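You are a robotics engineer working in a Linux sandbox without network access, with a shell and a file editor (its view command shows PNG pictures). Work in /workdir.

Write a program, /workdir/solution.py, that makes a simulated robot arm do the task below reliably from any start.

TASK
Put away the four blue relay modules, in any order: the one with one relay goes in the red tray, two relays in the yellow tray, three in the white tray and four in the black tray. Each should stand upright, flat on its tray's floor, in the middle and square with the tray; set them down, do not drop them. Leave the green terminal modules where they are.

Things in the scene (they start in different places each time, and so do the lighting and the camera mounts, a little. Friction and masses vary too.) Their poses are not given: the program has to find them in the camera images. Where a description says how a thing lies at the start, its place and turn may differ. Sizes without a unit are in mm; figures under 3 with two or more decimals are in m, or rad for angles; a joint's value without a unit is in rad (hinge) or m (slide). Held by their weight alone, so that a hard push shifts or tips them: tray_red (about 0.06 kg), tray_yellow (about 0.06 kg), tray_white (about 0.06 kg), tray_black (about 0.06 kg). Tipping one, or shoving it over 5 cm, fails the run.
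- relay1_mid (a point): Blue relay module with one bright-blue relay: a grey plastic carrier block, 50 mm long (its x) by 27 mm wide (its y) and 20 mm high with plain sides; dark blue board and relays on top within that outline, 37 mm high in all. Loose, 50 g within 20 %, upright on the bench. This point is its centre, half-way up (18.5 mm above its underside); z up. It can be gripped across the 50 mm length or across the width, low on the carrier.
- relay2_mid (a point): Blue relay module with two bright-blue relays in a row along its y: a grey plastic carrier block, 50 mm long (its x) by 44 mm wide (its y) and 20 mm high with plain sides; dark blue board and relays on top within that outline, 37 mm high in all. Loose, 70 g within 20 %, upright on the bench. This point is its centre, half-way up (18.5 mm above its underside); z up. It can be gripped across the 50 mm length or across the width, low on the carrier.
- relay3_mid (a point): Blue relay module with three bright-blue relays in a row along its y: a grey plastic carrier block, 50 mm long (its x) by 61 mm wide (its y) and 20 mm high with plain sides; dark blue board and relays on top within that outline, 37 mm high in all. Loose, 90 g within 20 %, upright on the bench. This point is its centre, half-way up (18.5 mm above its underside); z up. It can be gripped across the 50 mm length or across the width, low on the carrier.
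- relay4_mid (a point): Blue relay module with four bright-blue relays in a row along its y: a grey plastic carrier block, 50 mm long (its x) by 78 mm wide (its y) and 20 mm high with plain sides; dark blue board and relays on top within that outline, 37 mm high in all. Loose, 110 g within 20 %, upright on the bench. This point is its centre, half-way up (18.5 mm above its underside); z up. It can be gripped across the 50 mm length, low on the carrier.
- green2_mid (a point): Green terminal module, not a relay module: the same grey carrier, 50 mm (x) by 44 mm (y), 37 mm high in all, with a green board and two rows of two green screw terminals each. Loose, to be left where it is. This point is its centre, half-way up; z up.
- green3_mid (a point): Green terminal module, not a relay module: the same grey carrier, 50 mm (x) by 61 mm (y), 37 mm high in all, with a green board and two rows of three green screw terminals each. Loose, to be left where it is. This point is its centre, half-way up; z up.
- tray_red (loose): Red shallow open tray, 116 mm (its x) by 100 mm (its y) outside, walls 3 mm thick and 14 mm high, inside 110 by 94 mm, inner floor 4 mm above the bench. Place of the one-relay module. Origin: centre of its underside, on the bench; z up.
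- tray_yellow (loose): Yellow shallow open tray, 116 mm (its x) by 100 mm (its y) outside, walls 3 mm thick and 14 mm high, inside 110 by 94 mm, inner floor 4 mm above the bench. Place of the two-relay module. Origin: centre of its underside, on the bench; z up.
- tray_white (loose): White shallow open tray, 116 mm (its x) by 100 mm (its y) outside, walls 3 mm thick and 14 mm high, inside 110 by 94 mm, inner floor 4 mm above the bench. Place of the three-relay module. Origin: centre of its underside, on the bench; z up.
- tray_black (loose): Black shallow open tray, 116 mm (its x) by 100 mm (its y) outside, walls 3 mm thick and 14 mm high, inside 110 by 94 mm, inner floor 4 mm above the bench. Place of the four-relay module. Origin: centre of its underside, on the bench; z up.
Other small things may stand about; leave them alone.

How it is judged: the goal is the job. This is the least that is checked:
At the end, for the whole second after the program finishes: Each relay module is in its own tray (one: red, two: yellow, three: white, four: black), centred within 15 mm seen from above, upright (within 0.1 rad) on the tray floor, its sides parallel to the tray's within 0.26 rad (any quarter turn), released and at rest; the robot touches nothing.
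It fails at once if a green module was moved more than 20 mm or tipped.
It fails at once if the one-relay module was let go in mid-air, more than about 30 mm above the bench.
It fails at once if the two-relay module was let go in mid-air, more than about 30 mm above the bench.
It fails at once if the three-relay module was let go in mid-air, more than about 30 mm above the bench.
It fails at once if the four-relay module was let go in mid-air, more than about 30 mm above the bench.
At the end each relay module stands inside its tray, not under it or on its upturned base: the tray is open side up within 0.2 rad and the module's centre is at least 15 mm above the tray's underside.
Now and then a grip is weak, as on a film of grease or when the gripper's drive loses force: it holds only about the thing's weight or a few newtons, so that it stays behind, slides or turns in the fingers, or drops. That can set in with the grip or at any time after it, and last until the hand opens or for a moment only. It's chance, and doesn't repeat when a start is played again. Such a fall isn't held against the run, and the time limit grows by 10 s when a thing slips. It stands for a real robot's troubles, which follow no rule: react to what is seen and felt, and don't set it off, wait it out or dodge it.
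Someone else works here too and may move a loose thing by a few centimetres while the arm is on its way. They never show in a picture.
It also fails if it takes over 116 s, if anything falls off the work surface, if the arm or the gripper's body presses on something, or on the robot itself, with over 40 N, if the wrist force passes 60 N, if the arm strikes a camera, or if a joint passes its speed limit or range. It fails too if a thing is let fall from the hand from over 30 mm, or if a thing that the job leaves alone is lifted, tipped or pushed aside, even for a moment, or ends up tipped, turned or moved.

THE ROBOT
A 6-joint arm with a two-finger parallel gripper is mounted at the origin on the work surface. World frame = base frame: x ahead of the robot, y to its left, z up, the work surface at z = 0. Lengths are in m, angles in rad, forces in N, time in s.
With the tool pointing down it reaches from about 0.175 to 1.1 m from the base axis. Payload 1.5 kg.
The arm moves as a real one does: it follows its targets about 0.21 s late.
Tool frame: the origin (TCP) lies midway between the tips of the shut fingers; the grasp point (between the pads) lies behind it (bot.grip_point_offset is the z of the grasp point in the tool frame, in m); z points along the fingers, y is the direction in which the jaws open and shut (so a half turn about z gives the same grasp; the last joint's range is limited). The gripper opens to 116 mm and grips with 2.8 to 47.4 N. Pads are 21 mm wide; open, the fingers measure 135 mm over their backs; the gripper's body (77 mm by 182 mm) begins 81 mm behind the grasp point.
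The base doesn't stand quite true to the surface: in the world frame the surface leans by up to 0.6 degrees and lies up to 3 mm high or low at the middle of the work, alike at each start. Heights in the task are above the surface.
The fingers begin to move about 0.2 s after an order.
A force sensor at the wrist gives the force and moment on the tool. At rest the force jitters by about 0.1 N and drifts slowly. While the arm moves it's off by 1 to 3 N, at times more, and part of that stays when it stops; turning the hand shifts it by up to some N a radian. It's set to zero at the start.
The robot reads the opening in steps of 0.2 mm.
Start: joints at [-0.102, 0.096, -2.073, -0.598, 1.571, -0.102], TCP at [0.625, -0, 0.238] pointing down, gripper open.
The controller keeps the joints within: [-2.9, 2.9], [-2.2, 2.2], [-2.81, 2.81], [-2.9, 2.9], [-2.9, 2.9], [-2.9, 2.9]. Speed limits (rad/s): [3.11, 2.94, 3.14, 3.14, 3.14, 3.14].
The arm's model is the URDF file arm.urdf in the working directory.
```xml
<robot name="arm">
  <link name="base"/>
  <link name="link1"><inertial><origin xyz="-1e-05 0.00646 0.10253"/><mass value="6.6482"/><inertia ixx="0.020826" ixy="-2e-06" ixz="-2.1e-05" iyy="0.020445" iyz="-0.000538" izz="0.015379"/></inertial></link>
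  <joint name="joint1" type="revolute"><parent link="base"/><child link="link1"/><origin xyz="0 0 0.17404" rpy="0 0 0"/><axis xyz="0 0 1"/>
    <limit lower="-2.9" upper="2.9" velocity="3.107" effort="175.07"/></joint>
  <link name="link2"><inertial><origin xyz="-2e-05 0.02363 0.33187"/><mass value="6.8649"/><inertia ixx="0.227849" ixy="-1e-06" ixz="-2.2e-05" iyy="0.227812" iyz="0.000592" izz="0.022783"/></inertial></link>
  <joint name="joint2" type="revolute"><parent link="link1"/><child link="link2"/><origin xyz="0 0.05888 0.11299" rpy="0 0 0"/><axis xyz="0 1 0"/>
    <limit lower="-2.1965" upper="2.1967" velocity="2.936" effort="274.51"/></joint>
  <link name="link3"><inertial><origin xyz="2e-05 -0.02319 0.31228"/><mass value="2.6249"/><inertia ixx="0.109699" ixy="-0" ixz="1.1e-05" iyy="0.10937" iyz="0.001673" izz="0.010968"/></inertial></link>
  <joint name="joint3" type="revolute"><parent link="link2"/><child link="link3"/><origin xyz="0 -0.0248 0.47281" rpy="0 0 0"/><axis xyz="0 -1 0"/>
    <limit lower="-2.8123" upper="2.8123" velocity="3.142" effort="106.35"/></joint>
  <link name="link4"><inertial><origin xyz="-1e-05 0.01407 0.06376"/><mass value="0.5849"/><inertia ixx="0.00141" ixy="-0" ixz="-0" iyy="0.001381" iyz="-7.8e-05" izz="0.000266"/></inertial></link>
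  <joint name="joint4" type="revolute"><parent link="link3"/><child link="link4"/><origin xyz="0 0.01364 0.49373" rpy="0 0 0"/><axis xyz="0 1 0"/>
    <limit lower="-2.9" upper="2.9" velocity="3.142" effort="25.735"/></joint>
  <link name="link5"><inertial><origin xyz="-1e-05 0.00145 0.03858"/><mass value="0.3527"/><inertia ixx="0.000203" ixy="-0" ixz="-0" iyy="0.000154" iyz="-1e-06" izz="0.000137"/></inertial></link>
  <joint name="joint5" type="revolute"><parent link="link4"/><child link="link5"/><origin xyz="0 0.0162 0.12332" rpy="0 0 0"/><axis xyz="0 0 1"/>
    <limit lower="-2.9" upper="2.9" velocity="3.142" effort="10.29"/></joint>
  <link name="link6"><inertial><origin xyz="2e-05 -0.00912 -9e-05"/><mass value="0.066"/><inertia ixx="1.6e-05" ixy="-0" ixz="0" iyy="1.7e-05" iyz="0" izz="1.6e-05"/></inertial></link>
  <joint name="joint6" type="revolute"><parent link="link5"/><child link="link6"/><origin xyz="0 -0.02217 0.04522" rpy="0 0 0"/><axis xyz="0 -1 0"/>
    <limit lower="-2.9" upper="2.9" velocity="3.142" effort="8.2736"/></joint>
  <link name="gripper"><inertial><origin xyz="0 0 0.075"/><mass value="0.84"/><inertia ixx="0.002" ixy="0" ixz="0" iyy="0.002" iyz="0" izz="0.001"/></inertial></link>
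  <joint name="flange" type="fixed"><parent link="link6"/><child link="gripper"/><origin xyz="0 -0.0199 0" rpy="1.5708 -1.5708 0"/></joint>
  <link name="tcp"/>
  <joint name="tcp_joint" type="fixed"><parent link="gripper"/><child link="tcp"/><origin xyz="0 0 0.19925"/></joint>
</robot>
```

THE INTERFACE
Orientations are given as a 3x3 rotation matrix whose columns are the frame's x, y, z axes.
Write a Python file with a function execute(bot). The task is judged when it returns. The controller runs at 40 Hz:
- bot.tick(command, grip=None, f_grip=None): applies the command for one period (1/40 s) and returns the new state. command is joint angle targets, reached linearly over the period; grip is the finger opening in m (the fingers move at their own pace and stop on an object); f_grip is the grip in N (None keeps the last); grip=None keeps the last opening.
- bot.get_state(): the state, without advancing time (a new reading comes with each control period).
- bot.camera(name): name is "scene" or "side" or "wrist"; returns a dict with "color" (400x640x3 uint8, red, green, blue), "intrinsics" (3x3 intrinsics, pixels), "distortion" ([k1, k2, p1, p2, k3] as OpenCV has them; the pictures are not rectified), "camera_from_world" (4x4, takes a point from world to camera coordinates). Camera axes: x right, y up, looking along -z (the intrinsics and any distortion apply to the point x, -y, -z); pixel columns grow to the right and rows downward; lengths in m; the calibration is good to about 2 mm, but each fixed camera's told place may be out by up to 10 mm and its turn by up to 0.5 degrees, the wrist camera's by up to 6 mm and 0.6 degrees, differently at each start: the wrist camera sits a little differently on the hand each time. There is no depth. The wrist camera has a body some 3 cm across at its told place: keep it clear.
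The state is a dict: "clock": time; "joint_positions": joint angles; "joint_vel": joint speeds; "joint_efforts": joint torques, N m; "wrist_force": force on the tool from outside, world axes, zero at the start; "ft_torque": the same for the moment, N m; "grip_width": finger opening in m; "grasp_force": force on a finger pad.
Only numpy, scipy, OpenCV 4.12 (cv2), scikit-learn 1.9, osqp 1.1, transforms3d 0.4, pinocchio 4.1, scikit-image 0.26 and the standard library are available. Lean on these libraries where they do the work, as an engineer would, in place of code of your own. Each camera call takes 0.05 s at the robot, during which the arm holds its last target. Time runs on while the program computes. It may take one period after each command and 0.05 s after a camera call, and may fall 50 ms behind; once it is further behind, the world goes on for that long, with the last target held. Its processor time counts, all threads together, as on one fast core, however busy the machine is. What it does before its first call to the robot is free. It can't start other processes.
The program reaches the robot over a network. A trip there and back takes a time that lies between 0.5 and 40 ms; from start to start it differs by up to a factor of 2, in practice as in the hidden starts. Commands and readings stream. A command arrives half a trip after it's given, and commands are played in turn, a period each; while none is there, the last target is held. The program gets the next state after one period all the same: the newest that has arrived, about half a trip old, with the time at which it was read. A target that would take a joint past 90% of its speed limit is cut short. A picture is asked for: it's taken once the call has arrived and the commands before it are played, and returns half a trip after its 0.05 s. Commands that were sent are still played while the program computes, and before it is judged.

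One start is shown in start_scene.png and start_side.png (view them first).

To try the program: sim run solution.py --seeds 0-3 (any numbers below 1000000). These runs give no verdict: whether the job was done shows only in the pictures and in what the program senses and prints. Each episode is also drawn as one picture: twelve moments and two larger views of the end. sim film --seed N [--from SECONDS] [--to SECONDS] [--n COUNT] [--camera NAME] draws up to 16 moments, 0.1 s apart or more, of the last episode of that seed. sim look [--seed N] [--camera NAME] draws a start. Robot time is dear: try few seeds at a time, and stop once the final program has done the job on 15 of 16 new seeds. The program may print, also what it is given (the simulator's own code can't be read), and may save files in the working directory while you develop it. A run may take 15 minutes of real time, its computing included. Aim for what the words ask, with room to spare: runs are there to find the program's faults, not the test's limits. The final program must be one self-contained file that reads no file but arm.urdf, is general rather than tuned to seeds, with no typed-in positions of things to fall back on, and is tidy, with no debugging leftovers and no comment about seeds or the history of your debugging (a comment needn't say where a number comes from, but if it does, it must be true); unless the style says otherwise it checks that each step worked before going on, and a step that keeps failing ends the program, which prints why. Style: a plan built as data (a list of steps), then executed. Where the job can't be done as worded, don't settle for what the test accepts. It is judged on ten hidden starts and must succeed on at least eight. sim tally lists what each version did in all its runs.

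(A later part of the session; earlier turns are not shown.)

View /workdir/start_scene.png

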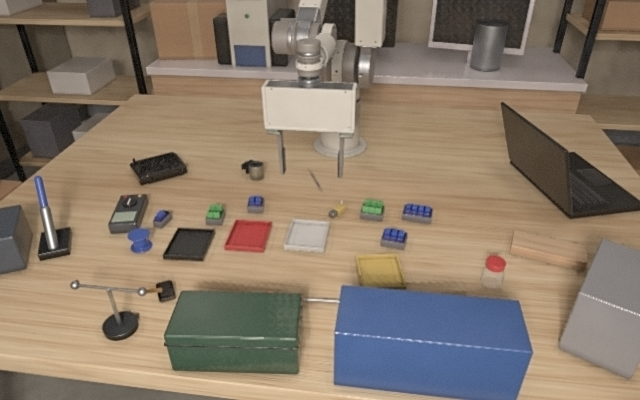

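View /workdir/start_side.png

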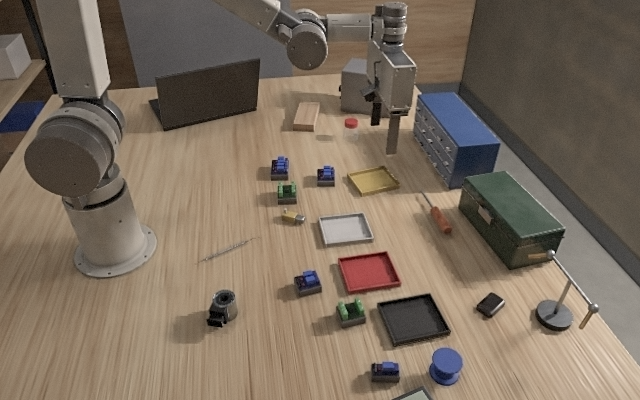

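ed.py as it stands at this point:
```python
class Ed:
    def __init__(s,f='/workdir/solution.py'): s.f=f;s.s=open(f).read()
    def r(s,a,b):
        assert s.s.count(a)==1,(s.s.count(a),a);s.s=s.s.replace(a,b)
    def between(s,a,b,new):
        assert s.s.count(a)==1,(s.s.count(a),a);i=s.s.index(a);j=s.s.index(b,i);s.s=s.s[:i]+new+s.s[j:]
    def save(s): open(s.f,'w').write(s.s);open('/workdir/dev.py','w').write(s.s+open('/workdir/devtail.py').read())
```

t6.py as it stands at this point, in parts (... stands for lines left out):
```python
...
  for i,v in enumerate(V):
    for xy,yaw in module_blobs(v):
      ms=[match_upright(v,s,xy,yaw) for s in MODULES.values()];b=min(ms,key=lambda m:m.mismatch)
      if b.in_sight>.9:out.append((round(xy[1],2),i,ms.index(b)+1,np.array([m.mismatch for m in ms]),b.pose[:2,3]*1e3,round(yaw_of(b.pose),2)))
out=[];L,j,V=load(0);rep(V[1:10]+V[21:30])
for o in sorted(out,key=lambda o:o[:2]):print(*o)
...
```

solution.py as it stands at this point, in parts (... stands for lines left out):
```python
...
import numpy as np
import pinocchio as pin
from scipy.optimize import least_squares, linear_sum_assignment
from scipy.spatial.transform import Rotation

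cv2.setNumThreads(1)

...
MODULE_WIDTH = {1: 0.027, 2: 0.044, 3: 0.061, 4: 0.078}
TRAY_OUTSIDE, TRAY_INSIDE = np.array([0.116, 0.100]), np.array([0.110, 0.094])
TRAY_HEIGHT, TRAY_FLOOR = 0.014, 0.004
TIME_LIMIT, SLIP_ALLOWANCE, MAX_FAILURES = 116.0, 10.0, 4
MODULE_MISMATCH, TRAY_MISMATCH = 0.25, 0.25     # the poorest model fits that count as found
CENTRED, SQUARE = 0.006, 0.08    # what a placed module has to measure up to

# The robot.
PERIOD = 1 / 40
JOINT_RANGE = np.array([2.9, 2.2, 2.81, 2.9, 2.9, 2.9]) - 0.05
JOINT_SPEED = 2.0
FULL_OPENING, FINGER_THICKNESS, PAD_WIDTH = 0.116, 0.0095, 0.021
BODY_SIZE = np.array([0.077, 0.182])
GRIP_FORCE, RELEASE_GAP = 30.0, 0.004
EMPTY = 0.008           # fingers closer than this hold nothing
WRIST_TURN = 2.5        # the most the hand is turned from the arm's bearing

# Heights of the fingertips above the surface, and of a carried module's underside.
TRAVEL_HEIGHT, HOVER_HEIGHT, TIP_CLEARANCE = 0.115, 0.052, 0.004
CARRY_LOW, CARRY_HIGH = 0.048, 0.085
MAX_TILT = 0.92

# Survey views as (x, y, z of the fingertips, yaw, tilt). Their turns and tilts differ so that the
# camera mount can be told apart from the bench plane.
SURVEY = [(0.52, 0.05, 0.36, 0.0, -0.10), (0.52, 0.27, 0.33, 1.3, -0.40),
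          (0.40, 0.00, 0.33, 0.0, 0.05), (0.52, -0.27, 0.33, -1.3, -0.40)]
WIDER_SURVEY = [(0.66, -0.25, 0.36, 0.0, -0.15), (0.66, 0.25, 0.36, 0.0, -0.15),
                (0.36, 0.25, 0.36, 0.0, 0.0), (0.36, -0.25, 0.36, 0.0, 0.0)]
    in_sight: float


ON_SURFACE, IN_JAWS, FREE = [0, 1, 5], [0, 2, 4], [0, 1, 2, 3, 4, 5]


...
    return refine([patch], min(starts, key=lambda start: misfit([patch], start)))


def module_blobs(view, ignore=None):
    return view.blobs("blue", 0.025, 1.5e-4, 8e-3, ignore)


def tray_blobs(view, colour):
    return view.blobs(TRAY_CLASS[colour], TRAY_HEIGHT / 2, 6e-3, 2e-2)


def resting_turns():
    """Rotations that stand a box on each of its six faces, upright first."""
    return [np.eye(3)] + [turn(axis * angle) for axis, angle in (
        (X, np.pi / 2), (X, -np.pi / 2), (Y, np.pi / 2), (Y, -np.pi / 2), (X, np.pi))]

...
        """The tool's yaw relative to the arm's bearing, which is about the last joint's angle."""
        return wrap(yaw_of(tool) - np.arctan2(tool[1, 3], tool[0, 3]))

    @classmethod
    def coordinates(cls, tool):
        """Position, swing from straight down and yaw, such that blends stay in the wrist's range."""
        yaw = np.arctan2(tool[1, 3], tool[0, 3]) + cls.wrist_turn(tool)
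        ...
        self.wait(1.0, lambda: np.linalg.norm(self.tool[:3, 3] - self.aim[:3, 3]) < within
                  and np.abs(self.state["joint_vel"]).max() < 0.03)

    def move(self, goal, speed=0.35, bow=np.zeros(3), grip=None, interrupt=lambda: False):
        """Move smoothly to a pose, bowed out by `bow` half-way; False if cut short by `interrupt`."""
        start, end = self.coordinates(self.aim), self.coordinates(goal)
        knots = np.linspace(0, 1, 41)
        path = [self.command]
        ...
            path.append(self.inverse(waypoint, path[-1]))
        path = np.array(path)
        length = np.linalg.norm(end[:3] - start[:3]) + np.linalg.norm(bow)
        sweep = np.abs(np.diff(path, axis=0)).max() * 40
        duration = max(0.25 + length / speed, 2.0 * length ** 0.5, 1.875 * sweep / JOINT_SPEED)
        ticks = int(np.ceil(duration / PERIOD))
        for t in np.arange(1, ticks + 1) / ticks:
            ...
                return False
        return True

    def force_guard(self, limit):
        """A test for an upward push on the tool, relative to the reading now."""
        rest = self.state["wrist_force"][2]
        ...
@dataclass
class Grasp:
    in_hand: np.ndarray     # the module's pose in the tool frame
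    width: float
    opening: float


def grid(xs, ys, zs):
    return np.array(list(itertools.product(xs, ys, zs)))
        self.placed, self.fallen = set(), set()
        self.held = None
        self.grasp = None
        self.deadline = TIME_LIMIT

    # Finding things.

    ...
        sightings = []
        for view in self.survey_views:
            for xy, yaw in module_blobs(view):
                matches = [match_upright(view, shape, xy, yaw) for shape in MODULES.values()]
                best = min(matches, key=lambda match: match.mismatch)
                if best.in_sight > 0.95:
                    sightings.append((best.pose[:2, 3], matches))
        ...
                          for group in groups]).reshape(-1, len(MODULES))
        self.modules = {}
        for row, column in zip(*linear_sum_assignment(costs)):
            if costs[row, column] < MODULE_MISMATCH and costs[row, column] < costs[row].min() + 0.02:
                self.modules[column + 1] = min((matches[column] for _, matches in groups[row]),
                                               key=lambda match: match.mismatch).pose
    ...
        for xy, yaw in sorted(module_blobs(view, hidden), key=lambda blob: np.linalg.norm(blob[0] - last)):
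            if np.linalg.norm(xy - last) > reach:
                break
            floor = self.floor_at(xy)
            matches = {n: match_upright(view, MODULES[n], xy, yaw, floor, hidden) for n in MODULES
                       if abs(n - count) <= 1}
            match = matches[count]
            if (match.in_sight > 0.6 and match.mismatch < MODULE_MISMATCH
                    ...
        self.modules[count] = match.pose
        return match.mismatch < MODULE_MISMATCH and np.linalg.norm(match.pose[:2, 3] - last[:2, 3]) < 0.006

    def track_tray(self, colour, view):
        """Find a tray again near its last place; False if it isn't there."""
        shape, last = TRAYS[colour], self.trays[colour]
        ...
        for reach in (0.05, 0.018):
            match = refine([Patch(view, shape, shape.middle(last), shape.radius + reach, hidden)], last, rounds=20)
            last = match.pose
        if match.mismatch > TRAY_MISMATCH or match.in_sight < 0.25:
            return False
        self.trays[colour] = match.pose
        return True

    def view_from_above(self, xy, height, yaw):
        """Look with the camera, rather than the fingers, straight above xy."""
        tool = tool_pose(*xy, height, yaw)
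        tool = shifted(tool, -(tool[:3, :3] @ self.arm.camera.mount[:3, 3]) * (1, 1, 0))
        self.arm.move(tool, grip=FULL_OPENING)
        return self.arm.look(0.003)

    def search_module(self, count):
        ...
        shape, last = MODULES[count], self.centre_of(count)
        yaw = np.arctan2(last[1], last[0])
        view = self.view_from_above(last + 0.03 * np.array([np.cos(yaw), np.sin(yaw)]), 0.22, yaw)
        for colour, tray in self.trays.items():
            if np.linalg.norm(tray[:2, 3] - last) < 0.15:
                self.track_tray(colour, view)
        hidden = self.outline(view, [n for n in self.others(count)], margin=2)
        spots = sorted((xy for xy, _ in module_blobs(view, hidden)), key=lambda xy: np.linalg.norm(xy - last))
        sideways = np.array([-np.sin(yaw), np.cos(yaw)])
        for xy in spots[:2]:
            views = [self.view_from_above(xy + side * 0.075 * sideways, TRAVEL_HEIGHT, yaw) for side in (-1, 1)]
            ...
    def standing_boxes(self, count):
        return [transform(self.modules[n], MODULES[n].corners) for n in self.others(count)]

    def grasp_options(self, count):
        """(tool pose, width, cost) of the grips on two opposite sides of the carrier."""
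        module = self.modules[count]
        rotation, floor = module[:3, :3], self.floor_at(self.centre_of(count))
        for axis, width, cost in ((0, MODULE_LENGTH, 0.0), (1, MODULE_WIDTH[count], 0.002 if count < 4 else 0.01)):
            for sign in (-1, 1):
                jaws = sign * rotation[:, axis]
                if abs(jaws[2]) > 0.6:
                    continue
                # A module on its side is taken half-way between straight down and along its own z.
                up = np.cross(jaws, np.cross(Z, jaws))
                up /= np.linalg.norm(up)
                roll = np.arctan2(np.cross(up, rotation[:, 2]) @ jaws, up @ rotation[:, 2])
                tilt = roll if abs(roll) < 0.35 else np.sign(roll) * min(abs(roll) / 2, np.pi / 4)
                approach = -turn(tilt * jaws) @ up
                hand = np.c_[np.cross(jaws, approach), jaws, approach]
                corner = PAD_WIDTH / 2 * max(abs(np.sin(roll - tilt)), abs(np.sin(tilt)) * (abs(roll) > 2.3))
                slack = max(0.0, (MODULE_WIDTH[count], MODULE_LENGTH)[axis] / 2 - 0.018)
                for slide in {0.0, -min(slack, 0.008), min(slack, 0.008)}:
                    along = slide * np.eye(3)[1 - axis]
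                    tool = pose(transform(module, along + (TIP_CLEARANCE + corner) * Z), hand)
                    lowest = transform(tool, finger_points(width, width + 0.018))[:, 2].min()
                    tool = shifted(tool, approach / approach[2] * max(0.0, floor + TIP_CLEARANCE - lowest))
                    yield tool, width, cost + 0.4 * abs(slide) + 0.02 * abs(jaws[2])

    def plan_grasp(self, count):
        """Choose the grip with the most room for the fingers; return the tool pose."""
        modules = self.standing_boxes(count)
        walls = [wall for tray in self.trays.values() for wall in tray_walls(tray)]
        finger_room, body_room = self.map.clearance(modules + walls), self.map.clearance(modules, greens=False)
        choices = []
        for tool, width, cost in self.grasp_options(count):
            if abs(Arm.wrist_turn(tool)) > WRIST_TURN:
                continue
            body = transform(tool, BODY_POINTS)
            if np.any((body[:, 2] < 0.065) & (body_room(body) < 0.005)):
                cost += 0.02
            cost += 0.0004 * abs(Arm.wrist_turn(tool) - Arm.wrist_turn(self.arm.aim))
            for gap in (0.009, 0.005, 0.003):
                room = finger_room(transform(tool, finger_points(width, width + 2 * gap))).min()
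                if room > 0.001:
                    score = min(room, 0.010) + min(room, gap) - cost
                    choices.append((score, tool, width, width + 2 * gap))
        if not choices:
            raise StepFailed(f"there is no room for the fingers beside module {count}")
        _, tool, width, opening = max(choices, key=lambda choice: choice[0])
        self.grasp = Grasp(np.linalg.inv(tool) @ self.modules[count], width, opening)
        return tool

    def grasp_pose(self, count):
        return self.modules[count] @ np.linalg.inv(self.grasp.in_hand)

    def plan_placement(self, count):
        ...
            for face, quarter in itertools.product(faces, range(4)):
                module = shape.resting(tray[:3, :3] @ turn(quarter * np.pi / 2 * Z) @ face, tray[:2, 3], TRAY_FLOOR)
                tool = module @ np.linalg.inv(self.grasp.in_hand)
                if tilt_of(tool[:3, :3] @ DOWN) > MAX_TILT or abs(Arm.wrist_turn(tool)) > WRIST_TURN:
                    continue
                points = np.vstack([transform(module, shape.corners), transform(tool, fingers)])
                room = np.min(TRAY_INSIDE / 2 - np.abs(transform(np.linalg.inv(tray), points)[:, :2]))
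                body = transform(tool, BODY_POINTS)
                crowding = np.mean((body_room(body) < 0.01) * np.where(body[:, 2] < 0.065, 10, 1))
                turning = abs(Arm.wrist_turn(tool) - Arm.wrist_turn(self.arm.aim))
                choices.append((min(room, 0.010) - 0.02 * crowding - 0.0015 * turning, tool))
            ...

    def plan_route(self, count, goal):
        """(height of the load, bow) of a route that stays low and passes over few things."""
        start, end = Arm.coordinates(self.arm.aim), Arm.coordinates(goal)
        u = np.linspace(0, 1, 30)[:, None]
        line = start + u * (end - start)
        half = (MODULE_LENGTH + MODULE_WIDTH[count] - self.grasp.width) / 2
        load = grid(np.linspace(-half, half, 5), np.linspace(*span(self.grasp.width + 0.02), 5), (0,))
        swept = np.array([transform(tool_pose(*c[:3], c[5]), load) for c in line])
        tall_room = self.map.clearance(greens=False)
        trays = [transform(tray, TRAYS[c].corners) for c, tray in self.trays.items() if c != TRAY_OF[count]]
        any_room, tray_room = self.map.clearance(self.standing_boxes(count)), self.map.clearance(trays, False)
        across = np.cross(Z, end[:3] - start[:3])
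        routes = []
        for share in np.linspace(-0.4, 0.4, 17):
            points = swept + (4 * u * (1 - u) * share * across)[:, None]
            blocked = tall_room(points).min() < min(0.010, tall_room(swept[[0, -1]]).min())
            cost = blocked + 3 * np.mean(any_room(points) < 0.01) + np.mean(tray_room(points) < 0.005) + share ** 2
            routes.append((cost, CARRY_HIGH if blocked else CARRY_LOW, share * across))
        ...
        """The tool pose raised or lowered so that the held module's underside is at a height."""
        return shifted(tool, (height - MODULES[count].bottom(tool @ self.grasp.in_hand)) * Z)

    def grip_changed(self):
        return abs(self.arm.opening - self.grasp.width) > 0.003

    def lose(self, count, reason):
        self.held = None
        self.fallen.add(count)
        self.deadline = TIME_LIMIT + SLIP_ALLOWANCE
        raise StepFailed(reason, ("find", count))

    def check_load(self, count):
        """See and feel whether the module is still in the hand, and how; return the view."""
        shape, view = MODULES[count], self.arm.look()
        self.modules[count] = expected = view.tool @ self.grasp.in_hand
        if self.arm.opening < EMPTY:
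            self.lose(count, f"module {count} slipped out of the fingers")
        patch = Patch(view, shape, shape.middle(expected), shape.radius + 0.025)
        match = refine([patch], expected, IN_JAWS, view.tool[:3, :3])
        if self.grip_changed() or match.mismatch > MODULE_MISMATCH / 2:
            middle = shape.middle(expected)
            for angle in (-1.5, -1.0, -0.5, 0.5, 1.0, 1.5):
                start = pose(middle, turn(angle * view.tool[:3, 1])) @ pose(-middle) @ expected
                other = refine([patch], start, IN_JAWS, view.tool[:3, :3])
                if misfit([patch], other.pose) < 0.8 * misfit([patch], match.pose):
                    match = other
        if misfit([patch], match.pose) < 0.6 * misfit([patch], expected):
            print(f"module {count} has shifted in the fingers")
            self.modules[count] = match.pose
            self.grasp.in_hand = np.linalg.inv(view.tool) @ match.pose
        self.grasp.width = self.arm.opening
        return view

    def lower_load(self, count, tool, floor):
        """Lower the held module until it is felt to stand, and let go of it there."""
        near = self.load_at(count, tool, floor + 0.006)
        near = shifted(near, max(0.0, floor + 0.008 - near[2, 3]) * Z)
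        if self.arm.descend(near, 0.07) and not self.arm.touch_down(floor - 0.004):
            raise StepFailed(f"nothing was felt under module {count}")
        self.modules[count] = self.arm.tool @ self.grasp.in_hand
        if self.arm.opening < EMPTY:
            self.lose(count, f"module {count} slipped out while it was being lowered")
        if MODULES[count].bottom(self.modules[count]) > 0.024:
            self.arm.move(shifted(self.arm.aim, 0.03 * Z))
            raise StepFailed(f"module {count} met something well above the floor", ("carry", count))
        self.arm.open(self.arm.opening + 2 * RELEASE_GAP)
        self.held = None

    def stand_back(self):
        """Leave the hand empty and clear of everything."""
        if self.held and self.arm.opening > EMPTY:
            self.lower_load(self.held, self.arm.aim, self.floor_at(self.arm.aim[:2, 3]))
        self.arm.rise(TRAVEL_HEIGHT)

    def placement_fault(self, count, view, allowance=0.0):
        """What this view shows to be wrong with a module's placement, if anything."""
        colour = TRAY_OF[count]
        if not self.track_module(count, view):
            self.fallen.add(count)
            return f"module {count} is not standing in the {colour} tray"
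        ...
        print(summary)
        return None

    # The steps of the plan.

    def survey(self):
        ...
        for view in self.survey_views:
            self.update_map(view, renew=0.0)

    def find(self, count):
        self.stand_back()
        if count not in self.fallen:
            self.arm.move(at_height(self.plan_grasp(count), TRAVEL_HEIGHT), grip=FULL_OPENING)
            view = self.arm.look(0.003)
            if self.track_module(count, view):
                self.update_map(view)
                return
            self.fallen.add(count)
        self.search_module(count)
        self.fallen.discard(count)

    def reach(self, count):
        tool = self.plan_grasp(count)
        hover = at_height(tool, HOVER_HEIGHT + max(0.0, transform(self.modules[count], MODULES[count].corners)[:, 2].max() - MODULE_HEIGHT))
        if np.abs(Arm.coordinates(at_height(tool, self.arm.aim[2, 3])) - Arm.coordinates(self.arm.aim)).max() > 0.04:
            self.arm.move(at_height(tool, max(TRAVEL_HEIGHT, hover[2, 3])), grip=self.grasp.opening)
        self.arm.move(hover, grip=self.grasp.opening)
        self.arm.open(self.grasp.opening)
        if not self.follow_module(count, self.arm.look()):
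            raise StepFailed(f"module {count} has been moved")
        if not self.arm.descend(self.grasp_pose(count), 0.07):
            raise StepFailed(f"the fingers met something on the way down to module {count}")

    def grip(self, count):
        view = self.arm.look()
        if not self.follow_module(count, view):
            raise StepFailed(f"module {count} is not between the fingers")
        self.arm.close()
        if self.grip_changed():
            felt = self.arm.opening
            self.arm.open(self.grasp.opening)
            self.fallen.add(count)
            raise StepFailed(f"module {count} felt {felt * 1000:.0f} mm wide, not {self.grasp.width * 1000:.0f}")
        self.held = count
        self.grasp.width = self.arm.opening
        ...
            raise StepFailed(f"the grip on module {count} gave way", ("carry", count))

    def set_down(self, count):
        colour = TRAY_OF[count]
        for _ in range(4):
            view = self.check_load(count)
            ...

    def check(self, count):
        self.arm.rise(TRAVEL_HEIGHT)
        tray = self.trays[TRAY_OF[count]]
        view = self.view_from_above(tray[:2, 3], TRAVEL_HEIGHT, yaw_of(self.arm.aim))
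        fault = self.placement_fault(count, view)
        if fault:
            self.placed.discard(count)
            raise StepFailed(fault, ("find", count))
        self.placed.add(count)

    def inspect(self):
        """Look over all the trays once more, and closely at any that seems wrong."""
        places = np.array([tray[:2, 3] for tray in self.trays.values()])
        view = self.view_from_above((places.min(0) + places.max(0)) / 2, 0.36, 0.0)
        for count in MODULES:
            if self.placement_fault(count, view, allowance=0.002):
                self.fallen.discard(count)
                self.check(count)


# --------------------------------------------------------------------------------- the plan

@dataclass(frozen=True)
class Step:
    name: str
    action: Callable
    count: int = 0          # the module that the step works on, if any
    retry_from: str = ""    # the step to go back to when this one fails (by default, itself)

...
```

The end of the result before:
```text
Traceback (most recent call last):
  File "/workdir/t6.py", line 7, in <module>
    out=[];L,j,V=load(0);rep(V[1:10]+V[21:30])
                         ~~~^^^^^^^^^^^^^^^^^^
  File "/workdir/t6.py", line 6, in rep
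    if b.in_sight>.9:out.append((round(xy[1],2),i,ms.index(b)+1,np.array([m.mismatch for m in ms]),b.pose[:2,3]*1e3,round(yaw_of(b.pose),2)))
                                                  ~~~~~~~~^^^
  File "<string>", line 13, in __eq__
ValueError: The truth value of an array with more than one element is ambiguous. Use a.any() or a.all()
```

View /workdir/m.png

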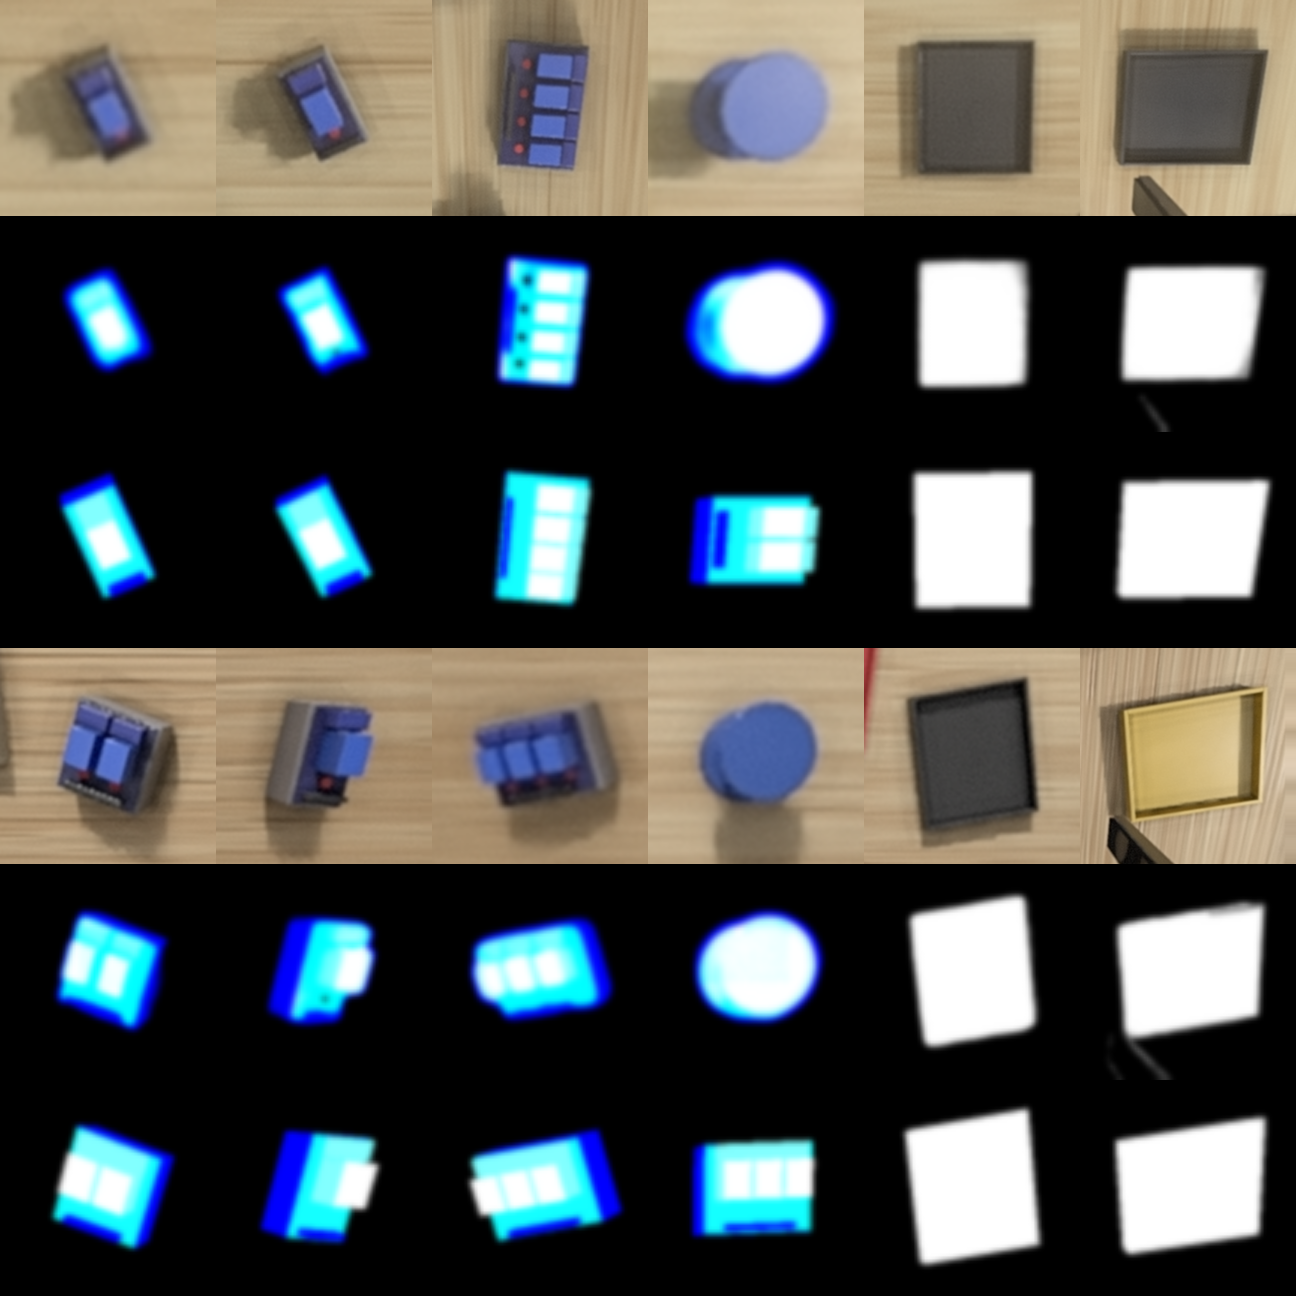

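```bash
cd /workdir; sed -i 's/ms.index(b)+1/np.argmin([m.mismatch for m in ms])+1/; s/round(yaw_of(b.pose),2)))/round(yaw_of(b.pose),2),(lambda P:P.seen[...,2].sum()\/P.seen[...,1].sum())(Patch(v,MODULES[4],np.r_[xy,.02],.05))))/' t6.py; OMP_NUM_THREADS=1 python t6.py
```

```text
-0.45 4 2 [0.228 0.112 0.118 0.267] [ 632.294 -453.888] -1.3 0.85572404
-0.45 5 3 [0.229 0.116 0.115 0.263] [ 634.977 -454.289] -2.84 0.8437125
-0.45 6 3 [0.228 0.126 0.113 0.249] [ 629.257 -453.613] -0.24 0.87808245
-0.25 1 1 [0.303 0.562 0.667 0.734] [ 449.276 -247.324] 0.64 0.5199603
-0.25 10 1 [0.05  0.375 0.519 0.557] [ 448.894 -244.97 ] 0.45 0.30900976
-0.24 3 1 [0.275 0.531 0.646 0.72 ] [ 449.657 -246.779] 0.57 0.52324563
-0.24 9 1 [0.066 0.393 0.547 0.643] [ 448.38  -244.649] 0.45 0.32823154
-0.24 11 1 [0.035 0.336 0.471 0.457] [ 447.67  -244.794] 0.46 0.37190813
-0.22 12 1 [0.077 0.15  0.195 0.214] [ 432.045 -225.916] 0.51 0.35989535
-0.2 14 1 [0.041 0.411 0.525 0.641] [ 688.276 -202.757] 0.04 0.37453225
-0.17 13 1 [0.112 0.129 0.163 0.178] [ 676.846 -171.35 ] 0.14 0.4031533
0.14 1 3 [0.192 0.118 0.041 0.219] [421.901 134.885] 0.29 0.4252701
0.14 3 3 [0.192 0.135 0.036 0.217] [422.684 135.093] 0.29 0.44067153
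0.14 6 3 [0.169 0.122 0.05  0.185] [422.224 134.593] 0.31 0.44407725
0.14 8 3 [0.149 0.112 0.08  0.272] [422.993 134.429] 0.28 0.5109085
0.25 0 4 [0.222 0.194 0.113 0.041] [457.333 253.455] -0.08 0.4699837
0.25 1 4 [0.257 0.205 0.108 0.027] [458.227 253.807] -0.07 0.44949612
0.25 2 4 [0.294 0.232 0.113 0.025] [457.265 254.361] -0.08 0.38790125
0.25 3 4 [0.261 0.199 0.098 0.023] [458.123 253.653] -0.08 0.43842703
0.25 8 4 [0.251 0.261 0.142 0.066] [458.136 253.852] -0.09 0.50319916
0.25 15 4 [0.283 0.251 0.133 0.051] [457.342 252.471] -0.08 0.47103515
0.25 16 4 [0.299 0.256 0.144 0.06 ] [456.992 251.108] -0.08 0.48022068
0.35 1 2 [0.131 0.046 0.239 0.396] [392.9   347.357] 0.04 0.423462
0.35 2 2 [0.187 0.039 0.281 0.434] [391.867 347.781] 0.03 0.39516947
0.35 3 2 [0.143 0.035 0.224 0.376] [392.739 346.935] 0.05 0.41140193
0.35 8 2 [0.168 0.068 0.306 0.454] [392.919 347.238] 0.03 0.47231942
0.35 15 2 [0.199 0.054 0.282 0.441] [392.487 346.05 ] 0.03 0.43780848
0.35 16 2 [0.177 0.041 0.262 0.424] [391.879 345.844] 0.04 0.41692024
0.35 17 2 [0.157 0.031 0.253 0.251] [391.619 345.857] 0.03 0.43946445

-0.45 3 1 [0.069 0.361 0.467 0.462] [ 499.431 -455.751] -0.04 0.39715412
-0.43 4 1 [0.052 0.34  0.465 0.449] [ 486.3   -433.751] -0.08 0.37429816
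-0.38 3 3 [0.247 0.138 0.113 0.245] [ 642.281 -378.385] 0.01 0.853761
-0.37 1 3 [0.249 0.166 0.107 0.16 ] [ 642.391 -377.783] -0.01 0.7425291
-0.23 3 4 [0.272 0.224 0.109 0.024] [ 439.028 -234.925] 0.14 0.45984465
-0.23 4 4 [0.286 0.239 0.129 0.031] [ 438.589 -234.959] 0.14 0.38556668
-0.11 0 2 [0.127 0.042 0.267 0.417] [ 497.954 -106.388] -0.35 0.44784907
-0.11 1 2 [0.156 0.035 0.27  0.425] [ 497.625 -106.355] -0.36 0.40466097
-0.11 2 2 [0.115 0.056 0.255 0.401] [ 498.052 -105.055] -0.33 0.39767432
-0.11 3 2 [0.203 0.039 0.254 0.249] [ 497.519 -106.596] -0.39 0.41684073
-0.11 4 2 [0.158 0.059 0.31  0.454] [ 497.528 -106.514] -0.38 0.36516982
0.35 1 3 [0.181 0.091 0.042 0.208] [468.164 354.554] 0.19 0.45127562
0.36 0 3 [0.154 0.107 0.046 0.199] [467.778 354.067] 0.22 0.48655933
```

```bash
cd /workdir; python - <<'E'
from ed import Ed
e=Ed()
e.r("from scipy.spatial.transform import Rotation\n","")
e.r("TIME_LIMIT, SLIP_ALLOWANCE, MAX_FAILURES = 116.0, 10.0, 4\nMODULE_MISMATCH, TRAY_MISMATCH = 0.25, 0.25     # the poorest model fits that count as found\n",
"MAX_FAILURES = 5        # of any one step\n")
e.r("# The robot.\n","""# The poorest model fits that count as found: a module from afar, a module from close by, a tray.
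FAR_MISMATCH, MODULE_MISMATCH, TRAY_MISMATCH = 0.45, 0.2, 0.2

# The robot.
""")
e.r("2.9]) - 0.05","2.9]) - 0.01")
e.r("WRIST_TURN = 2.5 ","NEAREST = 0.36          # the elbow's range keeps a low, upright hand this far from the base\nWRIST_TURN = 2.5 ")
e.r("(0.52, 0.27, 0.33, 1.3, -0.40)","(0.52, 0.17, 0.33, 1.3, -0.38)")
e.r("(0.52, -0.27, 0.33, -1.3, -0.40)","(0.52, -0.17, 0.33, -1.3, -0.38)")
e.r("ON_SURFACE, IN_JAWS, FREE = [0, 1, 5], [0, 2, 4], [0, 1, 2, 3, 4, 5]","ON_SURFACE, IN_JAWS, ACROSS_JAWS, FREE = [0, 1, 5], [2, 4], [1, 2, 4], [0, 1, 2, 3, 4, 5]")
e.between("def module_blobs(","def tray_blobs(",'''def module_blobs(view, ignore=None):
    return view.blobs("blue", 0.025, 1.5e-4, 8e-3, ignore)


def plain_blue(view, xy):
    """Whether the blue thing at xy is bright all over, as relays on a dark board are not."""
    seen = Patch(view, MODULES[1], np.r_[xy, 0.025], 0.04).seen
    return seen[..., 2].sum() > 0.67 * seen[..., 1].sum()


''')
e.between("    @classmethod\n    def coordinates","    def tick(",'''    def can_reach(self, tool):
        if abs(self.wrist_turn(tool)) > WRIST_TURN:
            return False
        try:
            self.inverse(tool, np.r_[np.arctan2(tool[1, 3], tool[0, 3]), 0.4, -2.1, -0.9, np.pi / 2,
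                                     -self.wrist_turn(tool)])
        except StepFailed:
            return False
        return True

    def path_to(self, goal, bow=np.zeros(3)):
        """Tool poses from here to the goal, blended in radius and bearing about the base."""
        def polar(tool):
            swing = pin.log3(turn(-yaw_of(tool) * Z) @ tool[:3, :3] @ DOWN)
            return np.r_[np.hypot(*tool[:2, 3]), np.arctan2(tool[1, 3], tool[0, 3]), tool[2, 3],
                         swing[:2], self.wrist_turn(tool)]

        path, start, end = [], polar(self.aim), polar(goal)
        for u in np.linspace(0, 1, 41):
            radius, bearing, z, swing_x, swing_y, wrist = start + u * (end - start)
            position = np.array([radius * np.cos(bearing), radius * np.sin(bearing), z]) + 4 * u * (1 - u) * bow
            path.append(pose(position, turn((bearing + wrist) * Z) @ turn((swing_x, swing_y, 0)) @ DOWN))
        return np.array(path)

''')
e.between("        start, end = self.coordinates(self.aim)","        sweep =",'''        poses, path = self.path_to(goal, bow), [self.command]
        for waypoint in poses[1:]:
            path.append(self.inverse(waypoint, path[-1]))
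        path, knots = np.array(path), np.linspace(0, 1, len(path))
        length = np.linalg.norm(np.diff(poses[:, :3, 3], axis=0), axis=1).sum()
''')
e.r(".max() * 40\n",".max() * (len(path) - 1)\n")
e.r("bow=np.zeros(3), grip=None, interrupt=lambda: False):","bow=np.zeros(3), grip=None, interrupt=lambda: False):")
e.between("    def force_guard(","    def rise(",'''    def creep(self, goal, speed, force, interrupt=lambda: False):
        """Go down to a pose at an even speed; False if stopped by an upward push or by `interrupt`."""
        rest = self.state["wrist_force"][2]

        def stopped():
            return self.state["wrist_force"][2] - rest > force or interrupt()

        start, end = self.command, self.inverse(goal, self.command)
        ticks = max(1, round(np.linalg.norm(goal[:3, 3] - self.aim[:3, 3]) / speed / PERIOD))
        pace = np.convolve(np.ones(ticks), np.ones(6))
        for u in np.r_[np.cumsum(pace) / pace.sum(), np.ones(9)]:
            self.tick(start + u * (end - start))
            if stopped():
                # Drop the part of the command that the lagging arm has not carried out yet.
                self.tick(self.inverse(at_height(self.aim, self.tool[2, 3]), self.command))
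                return False
        return True

''')
e.r('''    width: float
    opening: float
''','''    width: float
    opening: float
    way_out: np.ndarray     # the direction, square to the jaws, that is nearest to straight up
''')
e.r("        self.deadline = TIME_LIMIT\n","")
e.r("        self.deadline = TIME_LIMIT + SLIP_ALLOWANCE\n","")
e.r('''                matches = [match_upright(view, shape, xy, yaw) for shape in MODULES.values()]
''','''                if plain_blue(view, xy):
                    continue
                matches = [match_upright(view, shape, xy, yaw) for shape in MODULES.values()]
''')
e.r("costs[row, column] < MODULE_MISMATCH and","costs[row, column] < FAR_MISMATCH and")
e.r('''                break
            floor = self.floor_at(xy)
''','''                break
            if plain_blue(view, xy):
                continue
            floor = self.floor_at(xy)
''')
e.r('''        self.arm.move(tool, grip=FULL_OPENING)
''','''        tool[:2, 3] *= max(1.0, NEAREST / np.hypot(*tool[:2, 3]))
        if abs(Arm.wrist_turn(tool)) > WRIST_TURN:
            return self.view_from_above(xy, height, yaw - 0.3 * np.sign(Arm.wrist_turn(tool)))
        self.arm.move(tool, grip=FULL_OPENING)
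''')
e.r('''        hidden = self.outline(view, [n for n in self.others(count)], margin=2)
        spots = sorted((xy for xy, _ in module_blobs(view, hidden)), key=lambda xy: np.linalg.norm(xy - last))
''','''        room = self.map.clearance(greens=False)
        spots = [xy for xy, _ in module_blobs(view, self.outline(view, self.others(count), margin=2))]
        spots.sort(key=lambda xy: np.linalg.norm(xy - last) + (room(xy) == 0))
''')
e.between("    def grasp_options(","    def grasp_pose(",'''    def grasp_options(self, count):
        """(tool pose, width, way out, cost) of the grips on two opposite sides of the carrier."""
        module, sizes = self.modules[count], (MODULE_LENGTH, MODULE_WIDTH[count])
        top, floor = module[:3, 2], self.floor_at(self.centre_of(count))
        for axis, sign in itertools.product((0, 1), (-1, 1)):
            jaws, width = sign * module[:3, axis], sizes[axis]
            if abs(jaws[2]) > 0.7:
                continue
            up = np.cross(jaws, np.cross(Z, jaws))
            up /= np.linalg.norm(up)
            roll = np.arctan2(np.cross(up, top) @ jaws, up @ top)
            # A module on its side is taken half-way between straight down and along its own z.
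            # An upright one may be taken at a slant, which lets the arm reach nearer to its base.
            tilts = {roll: 0, roll - 0.3: 0.015, roll + 0.3: 0.015} if abs(roll) < 0.35 else {
                np.clip(roll / 2, -np.pi / 4, np.pi / 4): 0}
            slack = np.clip(sizes[1 - axis] / 2 - 0.015, 0, 0.010)
            tip_heights = {floor + TIP_CLEARANCE: 0, TRAY_HEIGHT + 0.0025: 0.012}
            for tilt, slide, tips in itertools.product(tilts, {0.0, -slack, slack}, tip_heights):
                approach = -turn(tilt * jaws) @ up
                corner = PAD_WIDTH / 2 * abs(np.sin(roll - tilt))
                point = slide * np.eye(3)[1 - axis] + (TIP_CLEARANCE + corner) * Z
                tool = pose(transform(module, point), np.c_[np.cross(jaws, approach), jaws, approach])
                lowest = transform(tool, finger_points(width, width + 0.010))[:, 2].min()
                tool = shifted(tool, up / up[2] * max(0.0, tips - lowest))
                cost = axis * (0.002 if count < 4 else 0.01) + 0.4 * abs(slide) + 0.02 * abs(jaws[2])
                yield tool, width, up, cost + tilts[tilt] + tip_heights[tips]

    def plan_grasp(self, count):
        """Choose the grip with the most room for the fingers; return the tool pose."""
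        modules = self.standing_boxes(count)
        finger_room, body_room = self.map.clearance(modules), self.map.clearance(modules, greens=False)
        wall_room = self.map.clearance([wall for tray in self.trays.values() for wall in tray_walls(tray)], False)
        choices, wrist = [], Arm.wrist_turn(self.arm.aim)
        for tool, width, way_out, cost in self.grasp_options(count):
            body = transform(tool, BODY_POINTS)
            cost += 0.02 * np.any((body[:, 2] < CLUTTER_HEIGHT) & (body_room(body) < 0.005))
            cost += 0.0004 * abs(Arm.wrist_turn(tool) - wrist)
            for gap in (0.009, 0.005, 0.003):
                points = transform(tool, finger_points(width, width + 2 * gap))
                room = min(finger_room(points).min(),
                           wall_room(points[points[:, 2] < TRAY_HEIGHT + 0.002]).min(initial=1.0))
                if room > 0.001:
                    grasp = Grasp(np.linalg.inv(tool) @ self.modules[count], width, width + 2 * gap, way_out)
                    choices.append((min(room, 0.010) + min(room, gap) - cost, tool, grasp))
        for _, tool, grasp in sorted(choices, key=lambda choice: -choice[0]):
            if self.arm.can_reach(tool):
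                self.grasp = grasp
                return tool
        raise StepFailed(f"the fingers have no room beside module {count}, or cannot reach it")

''')
e.r("MAX_TILT = 0.92","CLUTTER_HEIGHT = 0.065  # assumed for the unknown things that stand about\nMAX_TILT = 0.92")
e.r("np.where(body[:, 2] < 0.065, 10, 1)","np.where(body[:, 2] < CLUTTER_HEIGHT, 10, 1)")
e.r("> MAX_TILT or abs(Arm.wrist_turn(tool)) > WRIST_TURN:","> MAX_TILT or not self.arm.can_reach(tool):")
e.between("        start, end = Arm.coordinates(self.arm.aim), Arm","        tall_room =",'''        path = self.arm.path_to(goal)
        u = np.linspace(0, 1, len(path))[:, None]
        half = max(PAD_WIDTH, MODULE_LENGTH + MODULE_WIDTH[count] - self.grasp.width) / 2
        load = grid(np.linspace(-half, half, 5), np.linspace(*span(self.grasp.width + 0.02), 5), (0,))
        swept = np.array([transform(tool, load) for tool in path])
''')
e.r("across = np.cross(Z, end[:3] - start[:3])","across = np.cross(Z, path[-1, :3, 3] - path[0, :3, 3])")
e.r('''            blocked = tall_room''','''            radii = np.linalg.norm(points.mean(1)[:, :2], axis=1)
            if radii.min() < min(NEAREST + 0.02, radii[0], radii[-1]) - 1e-6 or radii.max() > max(0.75, radii[0], radii[-1]):
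                continue
            blocked = tall_room''')
e.between("    def grip_changed(","    def stand_back(",'''    def grip_changed(self):
        """Whether the jaws have moved; while they have not, the module is taken to be in them."""
        if abs(self.arm.opening - self.grasp.width) > 0.003:
            return True
        if self.held:
            self.modules[self.held] = self.arm.tool @ self.grasp.in_hand
        return False

    def lose(self, count, reason):
        self.held = None
        self.fallen.add(count)
        raise StepFailed(reason, ("find", count))

    def check_load(self, count):
        """See and feel whether the module is still in the hand, and how; return the view."""
        shape, view = MODULES[count], self.arm.look(0.003)
        if self.arm.opening < EMPTY:
            self.lose(count, f"module {count} slipped out of the fingers")
        regripped = self.grip_changed()
        expected, axes = view.tool @ self.grasp.in_hand, view.tool[:3, :3]
        middle, freedoms = shape.middle(expected), ACROSS_JAWS if regripped else IN_JAWS
        patch = Patch(view, shape, middle, shape.radius + 0.025)
        match = refine([patch], expected, freedoms, axes)
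        if regripped or match.mismatch > MODULE_MISMATCH / 2:
            for angle in np.linspace(-1.5, 1.5, 7):
                start = pose(middle + 0.008 * axes[:, 2], turn(angle * axes[:, 1])) @ pose(-middle) @ expected
                other = refine([patch], start, freedoms, axes)
                if misfit([patch], other.pose) < 0.8 * misfit([patch], match.pose):
                    match = other
        slide = np.linalg.norm(shape.middle(match.pose) - middle)
        swing = np.linalg.norm(pin.log3(match.pose[:3, :3] @ expected[:3, :3].T))
        if (slide > 0.005 or swing > 0.15) and misfit([patch], match.pose) < 0.7 * misfit([patch], expected):
            print(f"module {count} has slid {slide * 1000:.0f} mm and turned {swing:.2f} rad in the fingers")
            self.grasp.in_hand = np.linalg.inv(view.tool) @ match.pose
        self.modules[count] = view.tool @ self.grasp.in_hand
        self.grasp.width = self.arm.opening
        return view

    def lower_load(self, count, tool, floor):
        """Lower the held module until it is felt to stand, and let go of it there."""
        near = self.load_at(count, tool, floor + 0.005)
        near = at_height(near, max(near[2, 3], floor + 0.008))
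        if (self.arm.creep(near, APPROACH_SPEED, 4.0, self.grip_changed)
                and self.arm.creep(at_height(near, floor - 0.004), TOUCH_SPEED, 1.8, self.grip_changed)):
            raise StepFailed(f"nothing was felt under module {count}")
        if self.grip_changed() and self.arm.tool[2, 3] > 0.028:
            raise StepFailed(f"the grip on module {count} gave way", ("carry", count))
        if MODULES[count].bottom(self.modules[count]) > 0.022:
            self.arm.move(shifted(self.arm.aim, 0.03 * Z))
            raise StepFailed(f"module {count} met something well above the floor", ("carry", count))
        self.arm.open(self.grasp.width + 2 * RELEASE_GAP)
        self.held = None

''')
e.r("JOINT_SPEED = 2.0\n","JOINT_SPEED, APPROACH_SPEED, TOUCH_SPEED = 2.0, 0.045, 0.012\n")
e.between("    def placement_fault(","    # The steps of the plan.",'''    def placement_error(self, count):
        """(distance, skew, tilt) of a module from standing square in the middle of its tray."""
        relative = np.linalg.inv(self.trays[TRAY_OF[count]]) @ self.modules[count]
        return np.linalg.norm(relative[:2, 3]), abs(wrap(yaw_of(relative), np.pi / 2)), tilt_of(relative)

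    def well_placed(self, count):
        return np.all(np.array(self.placement_error(count)) < (CENTRED, SQUARE, SQUARE))

''')
e.between("    def find(self","    def grip(self",'''    def find(self, count):
        self.stand_back()
        if count not in self.fallen:
            self.fallen.add(count)      # until it has been seen standing
            self.arm.move(at_height(self.plan_grasp(count), TRAVEL_HEIGHT), grip=FULL_OPENING)
            view = self.arm.look(0.003)
            if self.track_module(count, view):
                self.fallen.discard(count)
                self.track_trays_near(self.centre_of(count), view)
                self.update_map(view)
                return
        self.search_module(count)
        self.fallen.discard(count)
        if self.well_placed(count):
            self.check(count)

    def reach(self, count):
        tool = self.plan_grasp(count)
        top = max(MODULE_HEIGHT, transform(self.modules[count], MODULES[count].corners)[:, 2].max())
        way_out = self.grasp.way_out
        hover = shifted(tool, way_out / way_out[2] * (top + HOVER_GAP - tool[2, 3]))
        above = at_height(hover, max(TRAVEL_HEIGHT, hover[2, 3]))
        if np.abs(above - self.arm.aim).max() > 0.04:
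            self.arm.move(above, grip=self.grasp.opening)
        self.arm.move(hover, grip=self.grasp.opening)
        self.arm.open(self.grasp.opening)
        if not self.follow_module(count, self.arm.look()):
            raise StepFailed(f"module {count} has been moved")
        if not self.arm.creep(self.grasp_pose(count), APPROACH_SPEED, 4.0):
            self.arm.move(hover)
            self.fallen.add(count)
            raise StepFailed(f"the fingers met something on the way down to module {count}")

''')
e.r("TRAVEL_HEIGHT, HOVER_HEIGHT, TIP_CLEARANCE = 0.115, 0.052, 0.004","TRAVEL_HEIGHT, HOVER_GAP, TIP_CLEARANCE = 0.115, 0.014, 0.004")
e.r('''        for colour, tray in self.trays.items():
            if np.linalg.norm(tray[:2, 3] - last) < 0.15:
                self.track_tray(colour, view)
''','''        self.track_trays_near(last, view)
''')
e.r("    def view_from_above(",'''    def track_trays_near(self, xy, view):
        for colour, tray in self.trays.items():
            if np.linalg.norm(tray[:2, 3] - xy) < 0.15:
                self.track_tray(colour, view, in_sight=0.7)

    def view_from_above(''')
e.r("def track_tray(self, colour, view):","def track_tray(self, colour, view, in_sight=0.25):")
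e.r("match.in_sight < 0.25:","match.in_sight < in_sight:")
e.between("        fault = self.placement_fault(count, view)\n","\n\n# --------------------------------------------------------------------------------- the plan",'''        self.placed.discard(count)
        if not self.track_module(count, view):
            self.fallen.add(count)
            raise StepFailed(f"module {count} is not standing in the {colour} tray", ("find", count))
        if not self.track_tray(colour, view):
            raise StepFailed(f"the {colour} tray is not to be seen around module {count}", ("check", count))
        distance, skew, _ = self.placement_error(count)
        result = f"module {count} is {distance * 1000:.1f} mm and {skew:.3f} rad off in the {colour} tray"
        if not self.well_placed(count):
            raise StepFailed(result, ("find", count))
        print(result)
        self.placed.add(count)

    def inspect(self):
        """Look over all the trays once more, and closely at any that seems wrong."""
        places = np.array([tray[:2, 3] for tray in self.trays.values()])
        view = self.view_from_above((places.min(0) + places.max(0)) / 2, 0.36, 0.0)
        for count, colour in TRAY_OF.items():
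            if not (self.track_module(count, view) and self.track_tray(colour, view) and self.well_placed(count)):
                self.check(count)
''')
e.r('''        tray = self.trays[TRAY_OF[count]]
        view = self.view_from_above(tray[:2, 3],''','''        colour = TRAY_OF[count]
        view = self.view_from_above(self.trays[colour][:2, 3],''')
e.save()
E
sim run dev.py --seeds 1-3
```

```text
seed 1: ran (61.85 s, 2.06 s of it while the program computed)
  peaks (forces smoothed over 0.04 s; joint_speed as a share of its limit): {'wrist_N': 11.68, 'joint_speed': 0.61}
  printed:
    t=6.4 mount [ 3.848 -3.564  0.996] [ 0.74  -0.256  1.686] bench z(.55,0) 1.7 [ 0.27  -0.277]
      touch: module bottom -0.5 mm over floor world tcp [ 686.741 -197.449    9.251]
    module 1 is 1.0 mm and 0.016 rad off in the red tray
      touch: module bottom 1.3 mm over floor world tcp [ 601.198 -343.427   11.153]
    module 2 is 2.7 mm and 0.005 rad off in the yellow tray
      touch: module bottom -0.7 mm over floor world tcp [604.141 285.341   8.891]
    module 3 is 1.3 mm and 0.006 rad off in the white tray
      touch: module bottom 0.4 mm over floor world tcp [565.773 -24.259  10.158]
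    module 4 is 1.1 mm and 0.011 rad off in the black tray
    module 1 is 1.2 mm and 0.007 rad off in the red tray
    module 2 is 2.6 mm and 0.010 rad off in the yellow tray
    All four modules are in their trays after 60.4 s.
    data/r002_835.pkl
seed 2: ran (60.76 s, 1.41 s of it while the program computed)
  peaks (forces smoothed over 0.04 s; joint_speed as a share of its limit): {'wrist_N': 8.31, 'joint_speed': 0.62}; upsets: ['relay1 was moved 19 mm at 8.3 s']
  printed:
    t=6.4 mount [-0.283 -5.157 -1.207] [-1.414 -5.521 -6.824] bench z(.55,0) 2.4 [ 4.646 -1.765]
    module 1 has slid 2 mm and turned 0.27 rad in the fingers
      touch: module bottom 3.8 mm over floor world tcp [ 653.492 -224.612   13.424]
    module 1 is 5.2 mm and 0.030 rad off in the red tray
      touch: module bottom -1.6 mm over floor world tcp [663.691  77.052   9.311]
    module 2 is 1.9 mm and 0.011 rad off in the yellow tray
      touch: module bottom -1.6 mm over floor world tcp [645.365 -72.773   9.484]
    module 3 is 0.9 mm and 0.001 rad off in the white tray
      touch: module bottom -1.2 mm over floor world tcp [654.671 223.813   9.362]
    module 4 is 1.7 mm and 0.000 rad off in the black tray
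    module 1 is 5.3 mm and 0.024 rad off in the red tray
    All four modules are in their trays after 59.1 s.
    data/r001_227.pkl
seed 3: ran (70.27 s, 2.37 s of it while the program computed)
  peaks (forces smoothed over 0.04 s; joint_speed as a share of its limit): {'wrist_N': 7.84, 'joint_speed': 0.61}; upsets: ['relay1 was moved 25 mm at 8.6 s']
  printed:
    t=6.4 mount [-2.131 -0.8    2.927] [1.785 5.004 0.439] bench z(.55,0) 2.5 [ 2.548 -2.6  ]
    module 1 has slid 3 mm and turned 0.28 rad in the fingers
      touch: module bottom 5.1 mm over floor world tcp [697.854 -71.379  13.35 ]
    module 1 is 5.8 mm and 0.011 rad off in the red tray
      touch: module bottom -0.6 mm over floor world tcp [584.202 229.821   8.563]
    module 2 is 2.2 mm and 0.006 rad off in the yellow tray
    36.9 s, lift: module 3 slipped as it was lifted
      search 3 [0.469 0.355 0.   ] z axis [0. 0. 1.]
      touch: module bottom -0.8 mm over floor world tcp [551.957   2.638   8.919]
    module 3 is 1.7 mm and 0.003 rad off in the white tray
      touch: module bottom -0.8 mm over floor world tcp [ 634.239 -209.601   10.495]
    module 4 is 1.2 mm and 0.005 rad off in the black tray
    module 1 is 5.9 mm and 0.011 rad off in the red tray
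    All four modules are in their trays after 68.7 s.
    data/r003_882.pkl
seed 1 drawn, picture: /workdir/pics/film_7_1.png
seed 2 drawn, picture: /workdir/pics/film_7_2.png
seed 3 drawn, picture: /workdir/pics/film_7_3.png
3 run
```

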